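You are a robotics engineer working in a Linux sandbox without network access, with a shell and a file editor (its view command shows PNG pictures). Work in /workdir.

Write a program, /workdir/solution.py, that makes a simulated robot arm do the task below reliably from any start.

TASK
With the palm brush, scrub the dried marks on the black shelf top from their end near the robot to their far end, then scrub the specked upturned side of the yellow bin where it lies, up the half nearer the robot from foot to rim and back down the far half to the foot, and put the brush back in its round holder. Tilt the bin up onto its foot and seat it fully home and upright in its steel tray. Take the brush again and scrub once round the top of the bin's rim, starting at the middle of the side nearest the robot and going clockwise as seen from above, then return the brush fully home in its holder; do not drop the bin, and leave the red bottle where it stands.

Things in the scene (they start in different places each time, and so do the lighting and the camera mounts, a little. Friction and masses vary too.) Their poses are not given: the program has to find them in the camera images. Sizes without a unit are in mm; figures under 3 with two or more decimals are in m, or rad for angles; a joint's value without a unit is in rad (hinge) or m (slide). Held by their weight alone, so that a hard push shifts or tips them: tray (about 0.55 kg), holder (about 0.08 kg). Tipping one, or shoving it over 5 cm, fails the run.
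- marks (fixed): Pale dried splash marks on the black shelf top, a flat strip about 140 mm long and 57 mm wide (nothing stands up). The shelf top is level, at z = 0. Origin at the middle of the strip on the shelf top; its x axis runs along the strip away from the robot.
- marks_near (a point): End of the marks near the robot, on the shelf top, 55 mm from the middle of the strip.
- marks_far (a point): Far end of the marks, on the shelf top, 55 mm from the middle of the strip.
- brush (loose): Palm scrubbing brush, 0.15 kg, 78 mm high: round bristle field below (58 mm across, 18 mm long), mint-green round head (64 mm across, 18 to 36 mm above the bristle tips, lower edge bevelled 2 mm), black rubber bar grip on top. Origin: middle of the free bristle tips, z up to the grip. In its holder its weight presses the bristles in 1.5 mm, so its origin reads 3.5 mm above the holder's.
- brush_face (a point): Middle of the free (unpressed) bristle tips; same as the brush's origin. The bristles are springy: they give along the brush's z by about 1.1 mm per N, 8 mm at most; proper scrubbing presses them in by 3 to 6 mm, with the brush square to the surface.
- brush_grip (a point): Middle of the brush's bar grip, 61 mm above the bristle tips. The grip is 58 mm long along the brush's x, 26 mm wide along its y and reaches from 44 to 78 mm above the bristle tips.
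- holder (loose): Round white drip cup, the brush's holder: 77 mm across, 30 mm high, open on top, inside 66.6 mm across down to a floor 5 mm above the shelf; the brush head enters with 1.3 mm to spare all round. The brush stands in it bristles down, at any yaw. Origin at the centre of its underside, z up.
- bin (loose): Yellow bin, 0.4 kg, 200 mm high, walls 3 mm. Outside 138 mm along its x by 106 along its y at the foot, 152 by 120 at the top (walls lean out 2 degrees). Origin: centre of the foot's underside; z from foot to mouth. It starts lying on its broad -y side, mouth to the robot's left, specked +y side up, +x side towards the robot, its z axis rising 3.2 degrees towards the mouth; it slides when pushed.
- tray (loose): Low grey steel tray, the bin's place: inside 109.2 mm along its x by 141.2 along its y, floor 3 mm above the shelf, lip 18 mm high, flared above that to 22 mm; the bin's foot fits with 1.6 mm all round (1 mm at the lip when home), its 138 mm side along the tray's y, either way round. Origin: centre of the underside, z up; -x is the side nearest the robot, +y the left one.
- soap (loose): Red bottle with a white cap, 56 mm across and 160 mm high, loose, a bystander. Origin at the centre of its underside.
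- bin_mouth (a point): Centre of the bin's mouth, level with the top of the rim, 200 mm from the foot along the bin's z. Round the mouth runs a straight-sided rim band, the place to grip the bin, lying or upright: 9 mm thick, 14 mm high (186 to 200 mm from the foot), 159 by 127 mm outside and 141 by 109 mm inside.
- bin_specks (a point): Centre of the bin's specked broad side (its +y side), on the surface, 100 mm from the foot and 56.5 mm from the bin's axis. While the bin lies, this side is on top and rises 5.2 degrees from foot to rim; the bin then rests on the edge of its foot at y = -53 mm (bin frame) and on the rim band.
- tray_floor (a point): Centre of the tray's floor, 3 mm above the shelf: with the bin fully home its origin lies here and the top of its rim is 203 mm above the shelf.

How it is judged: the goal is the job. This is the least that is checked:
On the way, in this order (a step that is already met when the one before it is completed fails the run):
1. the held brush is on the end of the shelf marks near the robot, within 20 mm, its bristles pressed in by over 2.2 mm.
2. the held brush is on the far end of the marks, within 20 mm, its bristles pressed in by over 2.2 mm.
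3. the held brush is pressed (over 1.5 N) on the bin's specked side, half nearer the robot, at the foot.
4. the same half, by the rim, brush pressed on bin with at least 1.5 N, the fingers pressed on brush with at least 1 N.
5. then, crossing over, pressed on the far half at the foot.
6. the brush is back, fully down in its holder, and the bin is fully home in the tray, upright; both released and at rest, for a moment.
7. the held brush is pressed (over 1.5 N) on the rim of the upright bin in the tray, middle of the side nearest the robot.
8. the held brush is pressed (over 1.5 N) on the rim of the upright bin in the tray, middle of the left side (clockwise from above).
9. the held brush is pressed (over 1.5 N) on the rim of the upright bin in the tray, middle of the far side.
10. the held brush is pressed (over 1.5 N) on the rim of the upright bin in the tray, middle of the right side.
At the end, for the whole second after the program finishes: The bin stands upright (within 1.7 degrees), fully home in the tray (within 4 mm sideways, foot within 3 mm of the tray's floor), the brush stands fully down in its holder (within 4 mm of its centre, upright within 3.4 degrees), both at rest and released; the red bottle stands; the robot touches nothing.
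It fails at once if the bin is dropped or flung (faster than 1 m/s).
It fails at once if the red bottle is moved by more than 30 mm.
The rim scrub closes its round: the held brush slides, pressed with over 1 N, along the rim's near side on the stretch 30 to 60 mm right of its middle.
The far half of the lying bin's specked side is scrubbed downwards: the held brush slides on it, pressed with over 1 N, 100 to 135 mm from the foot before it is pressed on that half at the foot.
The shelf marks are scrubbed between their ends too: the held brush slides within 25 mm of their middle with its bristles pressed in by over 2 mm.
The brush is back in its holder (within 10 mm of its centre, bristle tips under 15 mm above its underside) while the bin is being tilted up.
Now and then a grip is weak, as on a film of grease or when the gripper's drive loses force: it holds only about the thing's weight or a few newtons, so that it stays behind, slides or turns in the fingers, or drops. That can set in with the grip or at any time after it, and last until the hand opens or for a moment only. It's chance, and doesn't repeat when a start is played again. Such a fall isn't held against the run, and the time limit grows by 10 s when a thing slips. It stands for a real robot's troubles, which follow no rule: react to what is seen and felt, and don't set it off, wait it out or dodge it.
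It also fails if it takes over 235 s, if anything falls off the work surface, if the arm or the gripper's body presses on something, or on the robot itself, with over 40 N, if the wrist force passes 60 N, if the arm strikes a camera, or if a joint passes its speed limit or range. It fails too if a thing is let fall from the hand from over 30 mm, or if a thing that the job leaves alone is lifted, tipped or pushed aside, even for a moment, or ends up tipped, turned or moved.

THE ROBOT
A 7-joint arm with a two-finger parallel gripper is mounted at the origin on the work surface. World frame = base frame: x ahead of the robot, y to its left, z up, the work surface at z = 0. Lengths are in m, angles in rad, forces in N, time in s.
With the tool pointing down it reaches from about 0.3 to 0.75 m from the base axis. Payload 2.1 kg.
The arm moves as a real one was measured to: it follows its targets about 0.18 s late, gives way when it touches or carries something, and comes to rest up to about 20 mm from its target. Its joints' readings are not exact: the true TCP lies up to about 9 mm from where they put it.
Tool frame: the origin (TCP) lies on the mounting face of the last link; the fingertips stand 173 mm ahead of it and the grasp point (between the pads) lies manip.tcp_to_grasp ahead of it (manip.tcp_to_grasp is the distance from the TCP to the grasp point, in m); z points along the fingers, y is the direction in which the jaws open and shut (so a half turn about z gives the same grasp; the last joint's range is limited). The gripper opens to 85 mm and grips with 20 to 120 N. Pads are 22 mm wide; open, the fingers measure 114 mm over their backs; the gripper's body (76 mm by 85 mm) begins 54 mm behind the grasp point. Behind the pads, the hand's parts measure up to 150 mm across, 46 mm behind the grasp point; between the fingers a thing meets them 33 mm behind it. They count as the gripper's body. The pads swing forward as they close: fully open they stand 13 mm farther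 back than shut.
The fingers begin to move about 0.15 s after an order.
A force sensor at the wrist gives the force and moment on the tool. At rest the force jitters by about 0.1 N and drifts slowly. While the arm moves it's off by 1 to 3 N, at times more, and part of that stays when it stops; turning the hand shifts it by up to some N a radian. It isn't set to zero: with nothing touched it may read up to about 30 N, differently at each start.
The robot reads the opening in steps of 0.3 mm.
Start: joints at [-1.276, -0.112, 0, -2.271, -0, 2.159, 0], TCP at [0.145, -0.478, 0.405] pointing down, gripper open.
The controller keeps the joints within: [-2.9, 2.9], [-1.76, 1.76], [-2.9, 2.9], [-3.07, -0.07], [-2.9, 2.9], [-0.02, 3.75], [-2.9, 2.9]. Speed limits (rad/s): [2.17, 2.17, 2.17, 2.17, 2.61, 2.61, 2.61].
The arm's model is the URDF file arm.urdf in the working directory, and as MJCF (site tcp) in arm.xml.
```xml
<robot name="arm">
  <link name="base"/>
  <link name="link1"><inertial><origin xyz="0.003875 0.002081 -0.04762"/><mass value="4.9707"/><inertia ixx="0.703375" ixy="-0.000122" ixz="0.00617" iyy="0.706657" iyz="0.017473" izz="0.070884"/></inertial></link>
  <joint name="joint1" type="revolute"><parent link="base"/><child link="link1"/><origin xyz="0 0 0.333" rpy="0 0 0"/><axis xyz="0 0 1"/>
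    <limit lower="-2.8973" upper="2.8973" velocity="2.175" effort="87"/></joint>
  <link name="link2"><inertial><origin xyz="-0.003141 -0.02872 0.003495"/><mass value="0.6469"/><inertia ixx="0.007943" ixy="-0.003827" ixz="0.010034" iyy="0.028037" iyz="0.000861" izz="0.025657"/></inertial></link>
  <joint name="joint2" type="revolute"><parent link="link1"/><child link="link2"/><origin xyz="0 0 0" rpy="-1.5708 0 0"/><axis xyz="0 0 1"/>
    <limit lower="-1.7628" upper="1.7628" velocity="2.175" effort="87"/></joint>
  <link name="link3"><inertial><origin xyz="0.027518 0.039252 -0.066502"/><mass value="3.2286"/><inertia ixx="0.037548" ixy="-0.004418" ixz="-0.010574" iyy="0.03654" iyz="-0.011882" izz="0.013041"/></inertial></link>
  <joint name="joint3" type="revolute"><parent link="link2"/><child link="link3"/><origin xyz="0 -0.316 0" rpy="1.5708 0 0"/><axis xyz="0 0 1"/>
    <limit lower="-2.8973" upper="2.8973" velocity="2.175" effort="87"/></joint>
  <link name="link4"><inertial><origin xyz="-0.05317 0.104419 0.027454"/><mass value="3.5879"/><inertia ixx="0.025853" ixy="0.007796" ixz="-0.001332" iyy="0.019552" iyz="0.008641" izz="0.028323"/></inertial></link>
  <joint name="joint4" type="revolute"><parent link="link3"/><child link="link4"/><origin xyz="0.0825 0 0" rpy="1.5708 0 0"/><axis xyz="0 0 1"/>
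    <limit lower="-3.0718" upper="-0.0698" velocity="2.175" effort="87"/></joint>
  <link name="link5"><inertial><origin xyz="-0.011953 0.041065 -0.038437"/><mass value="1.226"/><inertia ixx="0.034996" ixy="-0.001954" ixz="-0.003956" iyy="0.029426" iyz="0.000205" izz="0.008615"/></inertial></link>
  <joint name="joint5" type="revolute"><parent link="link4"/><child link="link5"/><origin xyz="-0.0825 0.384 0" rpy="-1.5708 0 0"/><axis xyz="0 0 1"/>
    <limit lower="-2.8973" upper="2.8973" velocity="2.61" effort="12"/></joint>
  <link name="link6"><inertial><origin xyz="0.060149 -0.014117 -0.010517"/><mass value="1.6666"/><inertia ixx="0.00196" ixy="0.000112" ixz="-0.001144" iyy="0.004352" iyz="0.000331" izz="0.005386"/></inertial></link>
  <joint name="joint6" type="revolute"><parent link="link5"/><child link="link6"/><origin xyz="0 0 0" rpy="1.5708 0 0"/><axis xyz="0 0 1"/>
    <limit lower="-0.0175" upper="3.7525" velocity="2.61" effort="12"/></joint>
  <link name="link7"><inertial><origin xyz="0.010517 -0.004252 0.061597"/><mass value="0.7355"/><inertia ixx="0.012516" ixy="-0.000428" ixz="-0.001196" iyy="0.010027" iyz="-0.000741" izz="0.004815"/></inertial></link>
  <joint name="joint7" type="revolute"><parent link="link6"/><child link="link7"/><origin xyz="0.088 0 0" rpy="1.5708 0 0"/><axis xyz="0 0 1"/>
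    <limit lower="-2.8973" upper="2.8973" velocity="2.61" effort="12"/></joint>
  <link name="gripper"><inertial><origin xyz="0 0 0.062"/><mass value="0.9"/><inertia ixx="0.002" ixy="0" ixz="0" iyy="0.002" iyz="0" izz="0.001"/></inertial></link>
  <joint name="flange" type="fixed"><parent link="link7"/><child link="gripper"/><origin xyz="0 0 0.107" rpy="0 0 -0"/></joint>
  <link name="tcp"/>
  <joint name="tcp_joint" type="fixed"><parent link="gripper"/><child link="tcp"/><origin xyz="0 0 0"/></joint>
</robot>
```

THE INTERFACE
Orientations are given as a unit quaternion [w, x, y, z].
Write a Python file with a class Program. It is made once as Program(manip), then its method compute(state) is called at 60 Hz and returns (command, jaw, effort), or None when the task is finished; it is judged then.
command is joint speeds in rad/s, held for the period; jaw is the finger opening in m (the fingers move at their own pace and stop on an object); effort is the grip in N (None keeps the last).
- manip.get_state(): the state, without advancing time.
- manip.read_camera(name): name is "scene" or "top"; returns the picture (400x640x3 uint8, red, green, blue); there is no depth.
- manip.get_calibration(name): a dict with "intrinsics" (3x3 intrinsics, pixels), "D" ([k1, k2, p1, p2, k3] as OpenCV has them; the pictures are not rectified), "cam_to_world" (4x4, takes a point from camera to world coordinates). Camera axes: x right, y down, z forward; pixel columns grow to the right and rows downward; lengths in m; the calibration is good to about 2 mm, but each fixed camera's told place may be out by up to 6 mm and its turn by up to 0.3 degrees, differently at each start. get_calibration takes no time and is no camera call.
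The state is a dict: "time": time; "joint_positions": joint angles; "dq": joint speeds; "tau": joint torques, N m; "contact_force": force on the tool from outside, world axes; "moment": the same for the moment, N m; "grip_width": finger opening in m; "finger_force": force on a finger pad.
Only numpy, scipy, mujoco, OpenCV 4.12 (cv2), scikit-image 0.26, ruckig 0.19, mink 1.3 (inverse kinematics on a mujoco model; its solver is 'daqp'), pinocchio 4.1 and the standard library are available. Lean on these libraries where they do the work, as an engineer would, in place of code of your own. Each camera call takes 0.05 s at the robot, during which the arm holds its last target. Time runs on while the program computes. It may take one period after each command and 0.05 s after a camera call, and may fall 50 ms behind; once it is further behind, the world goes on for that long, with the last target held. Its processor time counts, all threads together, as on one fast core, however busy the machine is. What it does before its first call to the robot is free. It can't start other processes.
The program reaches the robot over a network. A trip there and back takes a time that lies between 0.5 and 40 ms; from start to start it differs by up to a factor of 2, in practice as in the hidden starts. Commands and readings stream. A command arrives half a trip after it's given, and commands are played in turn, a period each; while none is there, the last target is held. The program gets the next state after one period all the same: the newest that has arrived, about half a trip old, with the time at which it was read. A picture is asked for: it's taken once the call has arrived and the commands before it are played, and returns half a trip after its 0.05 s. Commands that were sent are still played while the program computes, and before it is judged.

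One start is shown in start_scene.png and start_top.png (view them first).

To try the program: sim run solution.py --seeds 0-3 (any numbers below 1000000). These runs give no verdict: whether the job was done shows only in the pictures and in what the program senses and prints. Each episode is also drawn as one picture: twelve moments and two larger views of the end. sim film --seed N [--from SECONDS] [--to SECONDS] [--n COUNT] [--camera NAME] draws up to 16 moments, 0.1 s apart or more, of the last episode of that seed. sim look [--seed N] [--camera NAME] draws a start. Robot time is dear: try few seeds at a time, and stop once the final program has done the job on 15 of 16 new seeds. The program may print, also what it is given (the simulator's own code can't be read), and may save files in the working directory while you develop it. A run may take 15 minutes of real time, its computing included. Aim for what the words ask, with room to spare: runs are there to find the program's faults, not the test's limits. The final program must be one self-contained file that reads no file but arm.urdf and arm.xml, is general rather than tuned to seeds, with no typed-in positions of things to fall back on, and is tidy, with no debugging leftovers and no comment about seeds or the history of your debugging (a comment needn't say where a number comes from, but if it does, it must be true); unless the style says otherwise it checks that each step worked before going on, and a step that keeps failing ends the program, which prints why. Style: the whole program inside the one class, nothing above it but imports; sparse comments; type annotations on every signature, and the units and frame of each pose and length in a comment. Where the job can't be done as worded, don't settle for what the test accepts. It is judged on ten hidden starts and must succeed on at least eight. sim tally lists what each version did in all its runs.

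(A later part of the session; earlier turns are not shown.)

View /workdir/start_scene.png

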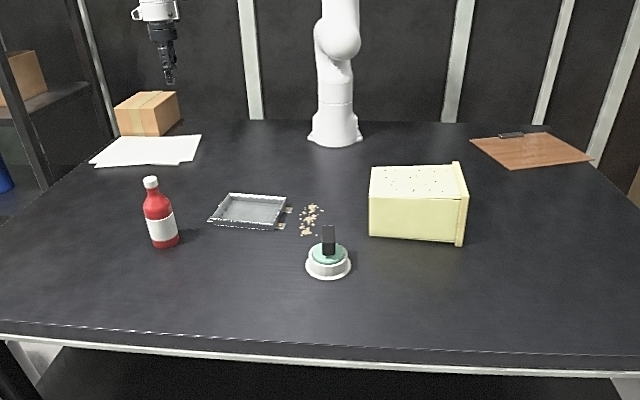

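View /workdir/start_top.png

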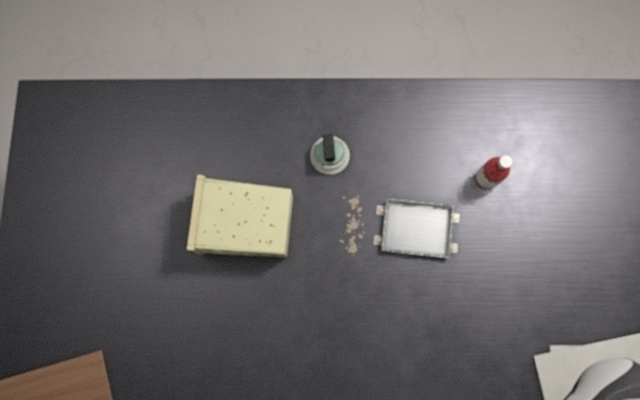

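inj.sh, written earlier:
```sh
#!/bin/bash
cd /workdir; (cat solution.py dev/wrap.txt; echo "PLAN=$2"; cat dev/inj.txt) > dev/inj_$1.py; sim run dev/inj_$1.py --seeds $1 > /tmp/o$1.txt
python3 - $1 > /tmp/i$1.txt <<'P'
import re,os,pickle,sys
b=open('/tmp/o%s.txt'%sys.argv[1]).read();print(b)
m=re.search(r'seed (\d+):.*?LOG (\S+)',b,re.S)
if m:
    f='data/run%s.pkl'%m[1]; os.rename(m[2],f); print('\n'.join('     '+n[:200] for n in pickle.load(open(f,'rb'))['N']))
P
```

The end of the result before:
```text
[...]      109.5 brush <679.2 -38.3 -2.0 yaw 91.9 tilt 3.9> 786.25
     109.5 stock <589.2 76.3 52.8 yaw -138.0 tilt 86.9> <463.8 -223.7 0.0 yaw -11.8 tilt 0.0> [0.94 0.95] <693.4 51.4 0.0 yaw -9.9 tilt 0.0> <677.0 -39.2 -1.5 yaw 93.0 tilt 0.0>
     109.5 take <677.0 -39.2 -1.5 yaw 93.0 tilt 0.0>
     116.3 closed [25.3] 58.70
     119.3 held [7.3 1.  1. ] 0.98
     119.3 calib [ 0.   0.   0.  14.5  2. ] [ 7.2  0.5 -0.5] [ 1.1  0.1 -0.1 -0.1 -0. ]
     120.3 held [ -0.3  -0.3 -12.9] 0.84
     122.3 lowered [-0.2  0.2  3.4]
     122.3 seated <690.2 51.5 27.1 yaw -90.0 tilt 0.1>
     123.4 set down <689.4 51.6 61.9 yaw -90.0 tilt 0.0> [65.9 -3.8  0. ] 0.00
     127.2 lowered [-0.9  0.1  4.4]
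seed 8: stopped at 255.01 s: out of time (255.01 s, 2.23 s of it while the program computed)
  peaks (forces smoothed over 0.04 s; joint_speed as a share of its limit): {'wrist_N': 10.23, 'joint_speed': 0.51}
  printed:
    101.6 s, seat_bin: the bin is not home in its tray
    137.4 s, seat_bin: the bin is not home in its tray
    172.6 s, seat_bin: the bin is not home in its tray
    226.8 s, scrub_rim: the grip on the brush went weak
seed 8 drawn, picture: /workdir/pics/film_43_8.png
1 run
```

```bash
cd /workdir; sim film --seed 8 --from 70 --to 100 --n 16; sim film --seed 7 --from 58.5 --to 62 --n 12; python3 - <<'E'
import pickle
L=pickle.load(open('data/run1.pkl','rb'))['L']
print([(round(l['time'],1),round(l['finger_force'],1)) for l in L if 94<l['time']<136][::90])
E
cd dev; python3 sigs.py 7 6 24
```

View /workdir/pics/part_2_8.png

View /workdir/pics/part_3_7.png

View /workdir/pics/film_43_8.png

View /tmp/p.png

```text
picture: /workdir/pics/part_2_8.png
picture: /workdir/pics/part_3_7.png
[(94.0, 0.0), (95.7, 46.8), (97.3, 46.8), (98.8, 46.8), (100.3, 46.8), (101.8, 46.8), (103.3, 46.8), (104.8, 46.8), (106.3, 47.5), (107.8, 47.4), (109.3, 47.4), (110.8, 47.5), (112.3, 47.5), (113.8, 47.5), (115.3, 47.5), (116.8, 47.6), (118.3, 47.6), (119.8, 47.8), (121.3, 47.8), (123.0, 47.4), (124.5, 47.4), (126.0, 47.4), (127.5, 47.4), (129.0, 47.3), (130.6, 47.3), (132.1, 47.4), (133.6, 0.0), (135.1, 0.0)]
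```

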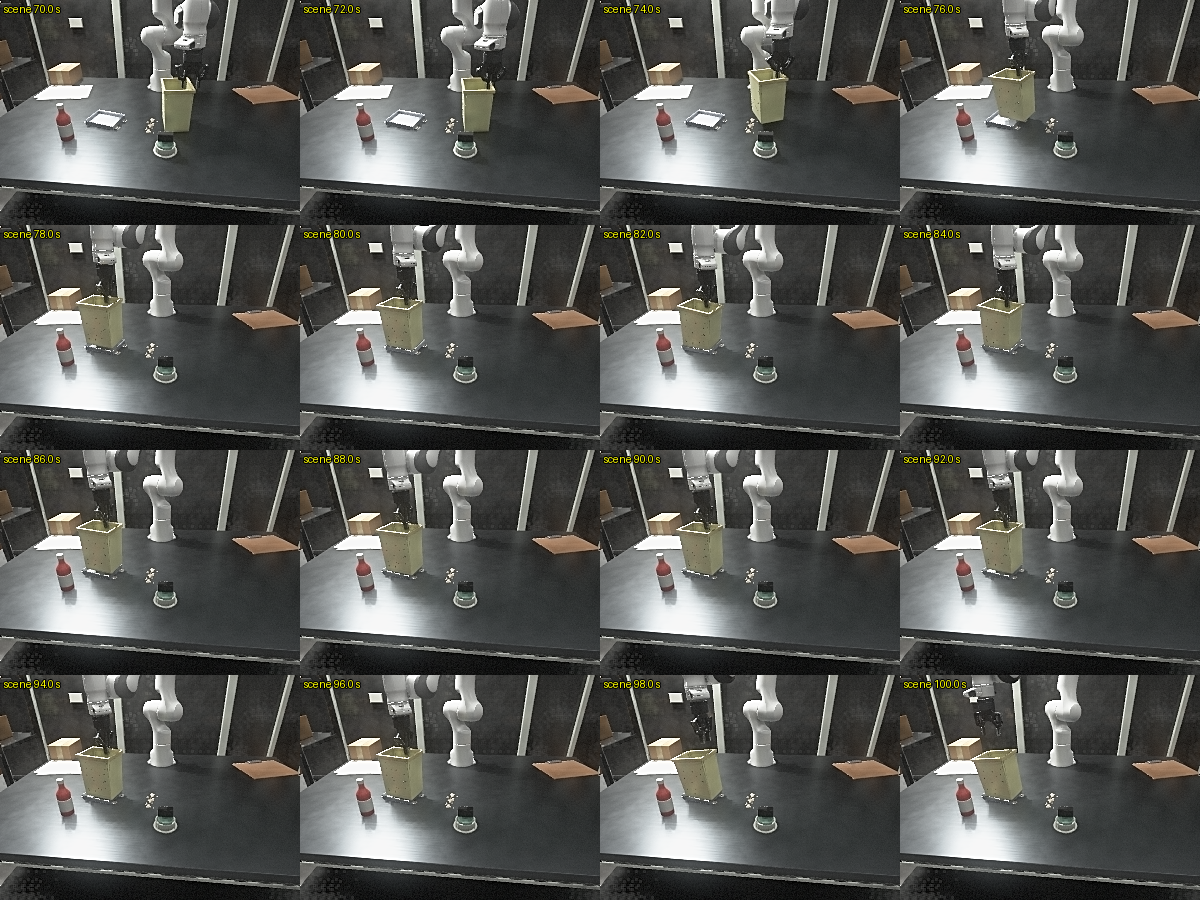

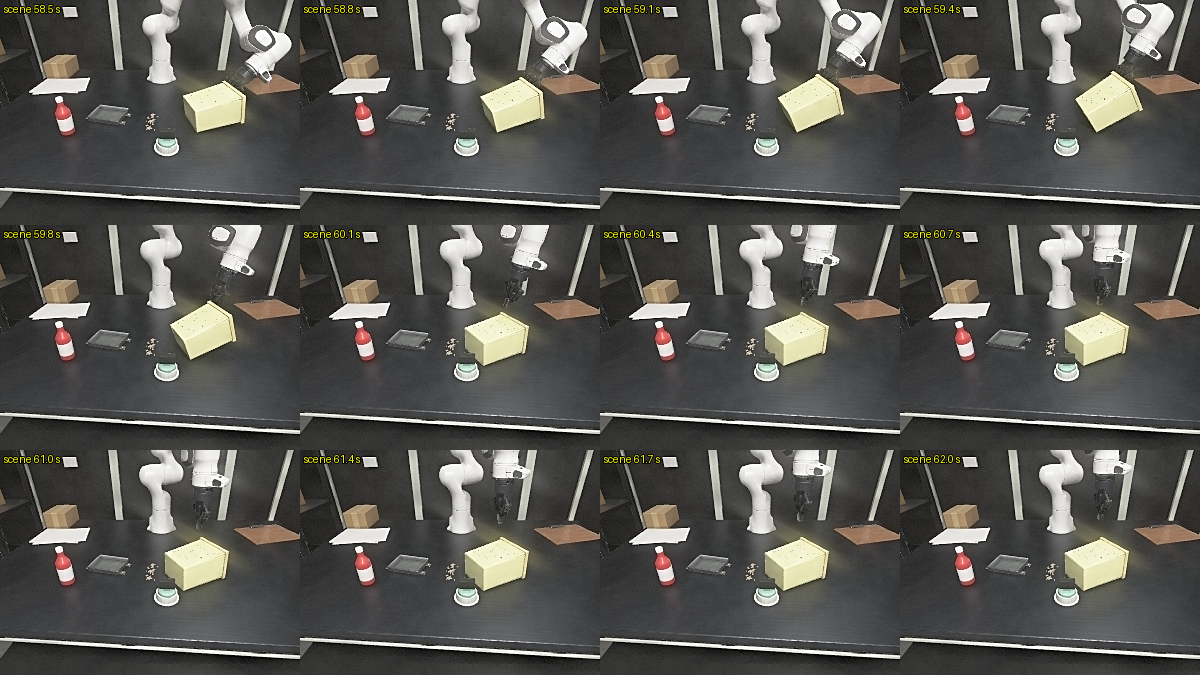

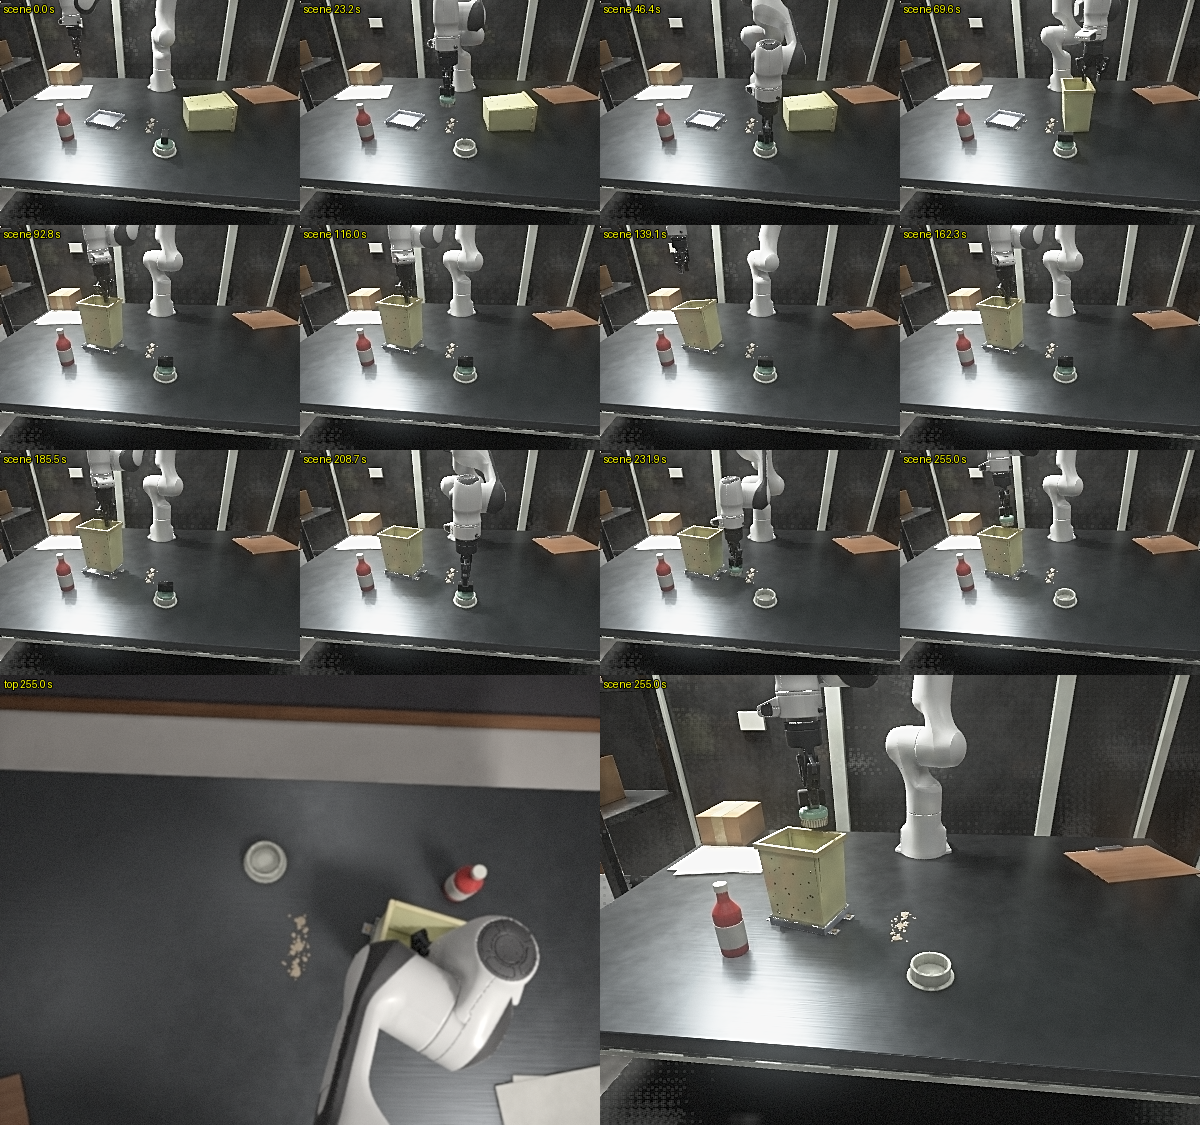

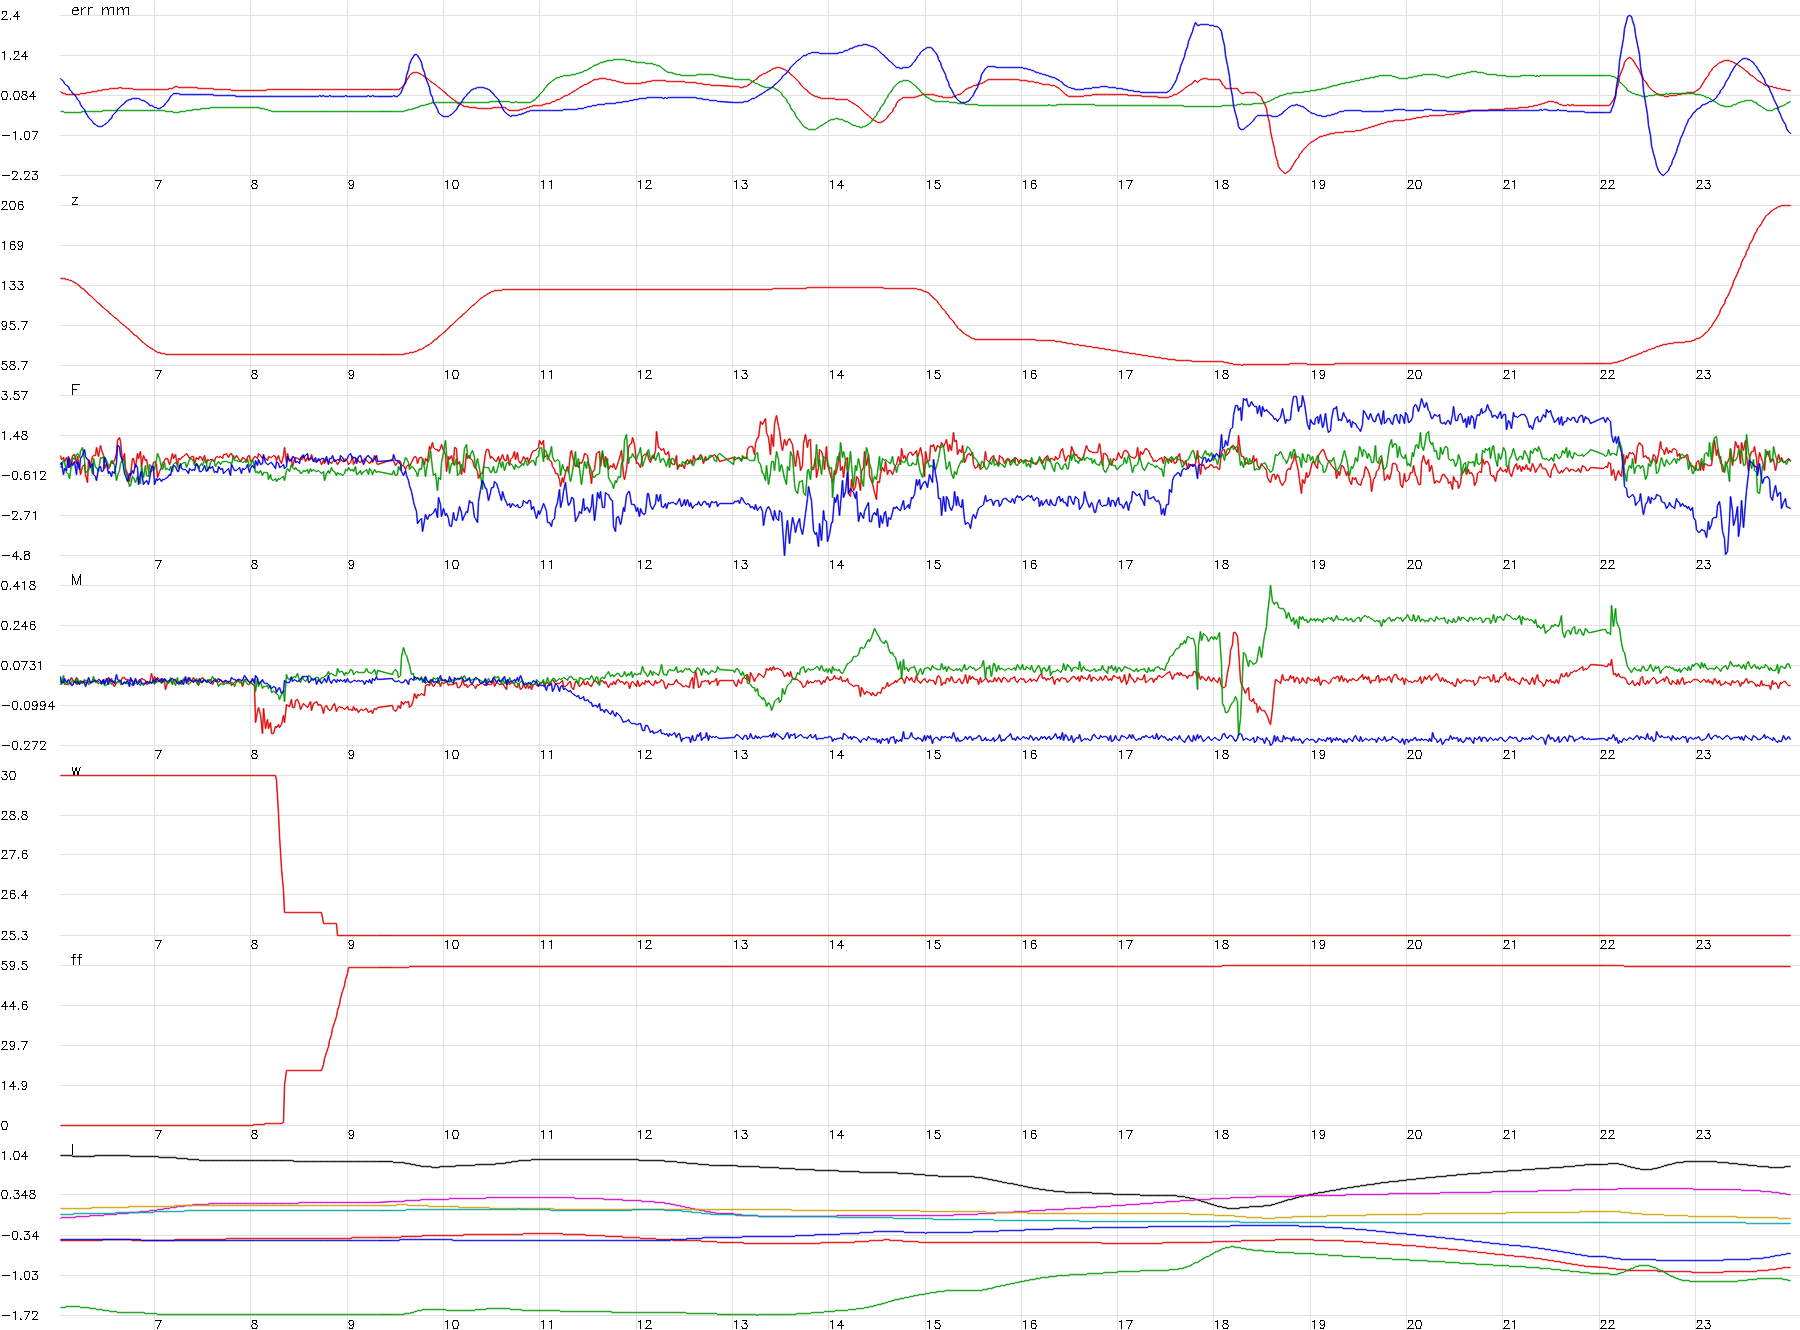

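```bash
cd /workdir/dev; ./inj.sh 8 "[('down',2,0.1,'end')]"; cat /tmp/i8.txt | cut -c1-260; python3 fits.py 8 60 100; python3 sigs.py 8 76 90
```

View /tmp/f.png

View /tmp/p.png

```text
seed 8: ran (139.37 s, 0.97 s of it while the program computed)
  peaks (forces smoothed over 0.04 s; joint_speed as a share of its limit): {'wrist_N': 7.58, 'joint_speed': 0.51}
  printed:
    Done: the bin is home in its tray and the brush is in its holder.
    LOG data/r_1799216843256184.pkl
seed 8 drawn, picture: /workdir/pics/film_45_8.png
1 run

     0.0 survey [1.00 1.00 0.95 0.99 1.00 0.96] <451.8 137.3 52.9 yaw -171.9 tilt 86.8> <659.5 49.6 0.0 yaw 5.5 tilt 0.0> <461.2 -243.9 0.0 yaw -15.3 tilt 0.0> <659.5 49.6 3.5 yaw -0.3 tilt 0.0> <478.3 -24
     0.0 take <659.5 49.6 3.5 yaw -0.3 tilt 0.0>
     7.8 closed [25.3] 58.70
     12.1 held [ -6.2  -2.7 -35.3] 1.00
     12.1 calib [  0.    0.    0.   -0.3   2.8 -12.4  -5.3] [-6.1  2.9  5.6] [-0.9  0.4  0.8 -0.2  0.1  0.2 -0.1]
     17.1 touch [-0.2] 2.14
     21.3 scrubbed [ 3.5  4.2  4.6  0.   0.4  0.8 -5.6 -4.4 -4. ]
     21.3 held [ -1.8  -0.5 -11. ] 0.97
     27.9 touch [-0.1] 2.18
     38.2 scrubbed [ 2.8  3.5  4.1  0.   0.4  0.8 -4.4 -3.6 -3.1]
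     38.2 held [ -2.8  -1.2 -15.8] 0.89
     38.2 bin after <451.6 137.1 52.9 yaw -172.0 tilt 86.8> <451.8 137.3 52.9 yaw -171.9 tilt 86.8>
     42.8 held [  0.4   0.3 -33. ] 0.97
     45.7 lowered [-0.6  0.5  2.9]
     45.7 seated <660.3 52.6 2.5 yaw -90.1 tilt 0.1>
     57.2 closed [7.5] 97.24
     64.7 stood <456.5 88.8 -0.0 yaw -172.5 tilt 0.0> <458.5 87.6 0.0 yaw -172.0 tilt 0.0> [0.79 0.94]
     71.9 closed [7.5] 97.38
     71.9 held bin [ -0.8  -2.1   0.5  14.4 -14.7 -10.9] [0.49 0.83]
     77.0 held bin [ 1.4  5.4 -1.1 25.7 -1.3 -4.7] [0.61 0.87]
     78.1 held bin [-0.1 -0.1 -0.  -0.8  1.7 -1.6] [0.60 0.88]
     81.5 lowered [-0.8  0.8  6.1]
     81.5 down <463.8 -244.7 2.9 yaw -105.3 tilt 0.4> <461.2 -243.9 0.0 yaw -105.3 tilt 0.0>
     87.5 bin <462.9 -243.6 3.2 yaw -105.0 tilt 0.6> [0.99 0.97]
     87.5 brush <662.7 52.0 3.3 yaw 90.1 tilt 1.9> 932.34
     87.5 stock <462.9 -243.6 3.2 yaw -105.0 tilt 0.6> <461.2 -243.9 0.0 yaw -15.3 tilt 0.0> [0.50 0.42] <659.1 52.1 0.0 yaw 7.2 tilt 0.0> <659.1 52.1 3.5 yaw -90.6 tilt 0.0>
     87.5 take <659.1 52.1 3.5 yaw -90.6 tilt 0.0>
     94.4 closed [25.3] 58.70
     96.8 held [  0.1   0.2 -17.8] 0.98
     96.8 calib [ 0.   0.   0.  -0.4  0.1  0.2  0.3] [0.  0.2 0. ] [ 0.   0.   0.   0.4  0.1 -0.2 -0. ]
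     105.4 touch [-0.4] 1.93
     121.8 scrubbed [ 2.7  3.6  4.2 -0.3  0.3  0.5 -4.9 -3.9 -3.2]
     121.8 held [  0.8   2.  -36.2] 0.91
     129.0 held [ -0.1   0.4 -21.7] 0.95
     131.9 lowered [-0.2  0.4  2.7]
     131.9 seated <659.4 52.6 2.4 yaw -90.0 tilt 0.1>
     137.4 bin <462.2 -243.8 3.0 yaw -105.5 tilt 0.5> [0.98 0.94]
     137.4 brush <661.9 51.2 3.4 yaw 91.7 tilt 3.4> 970.01
     137.4 stock <462.2 -243.8 3.0 yaw -105.5 tilt 0.5> <461.2 -243.9 0.0 yaw -15.3 tilt 0.0> [0.50 0.43] <659.2 52.1 0.0 yaw 9.2 tilt 0.0> <659.2 52.1 3.5 yaw 89.2 tilt 0.0>
```

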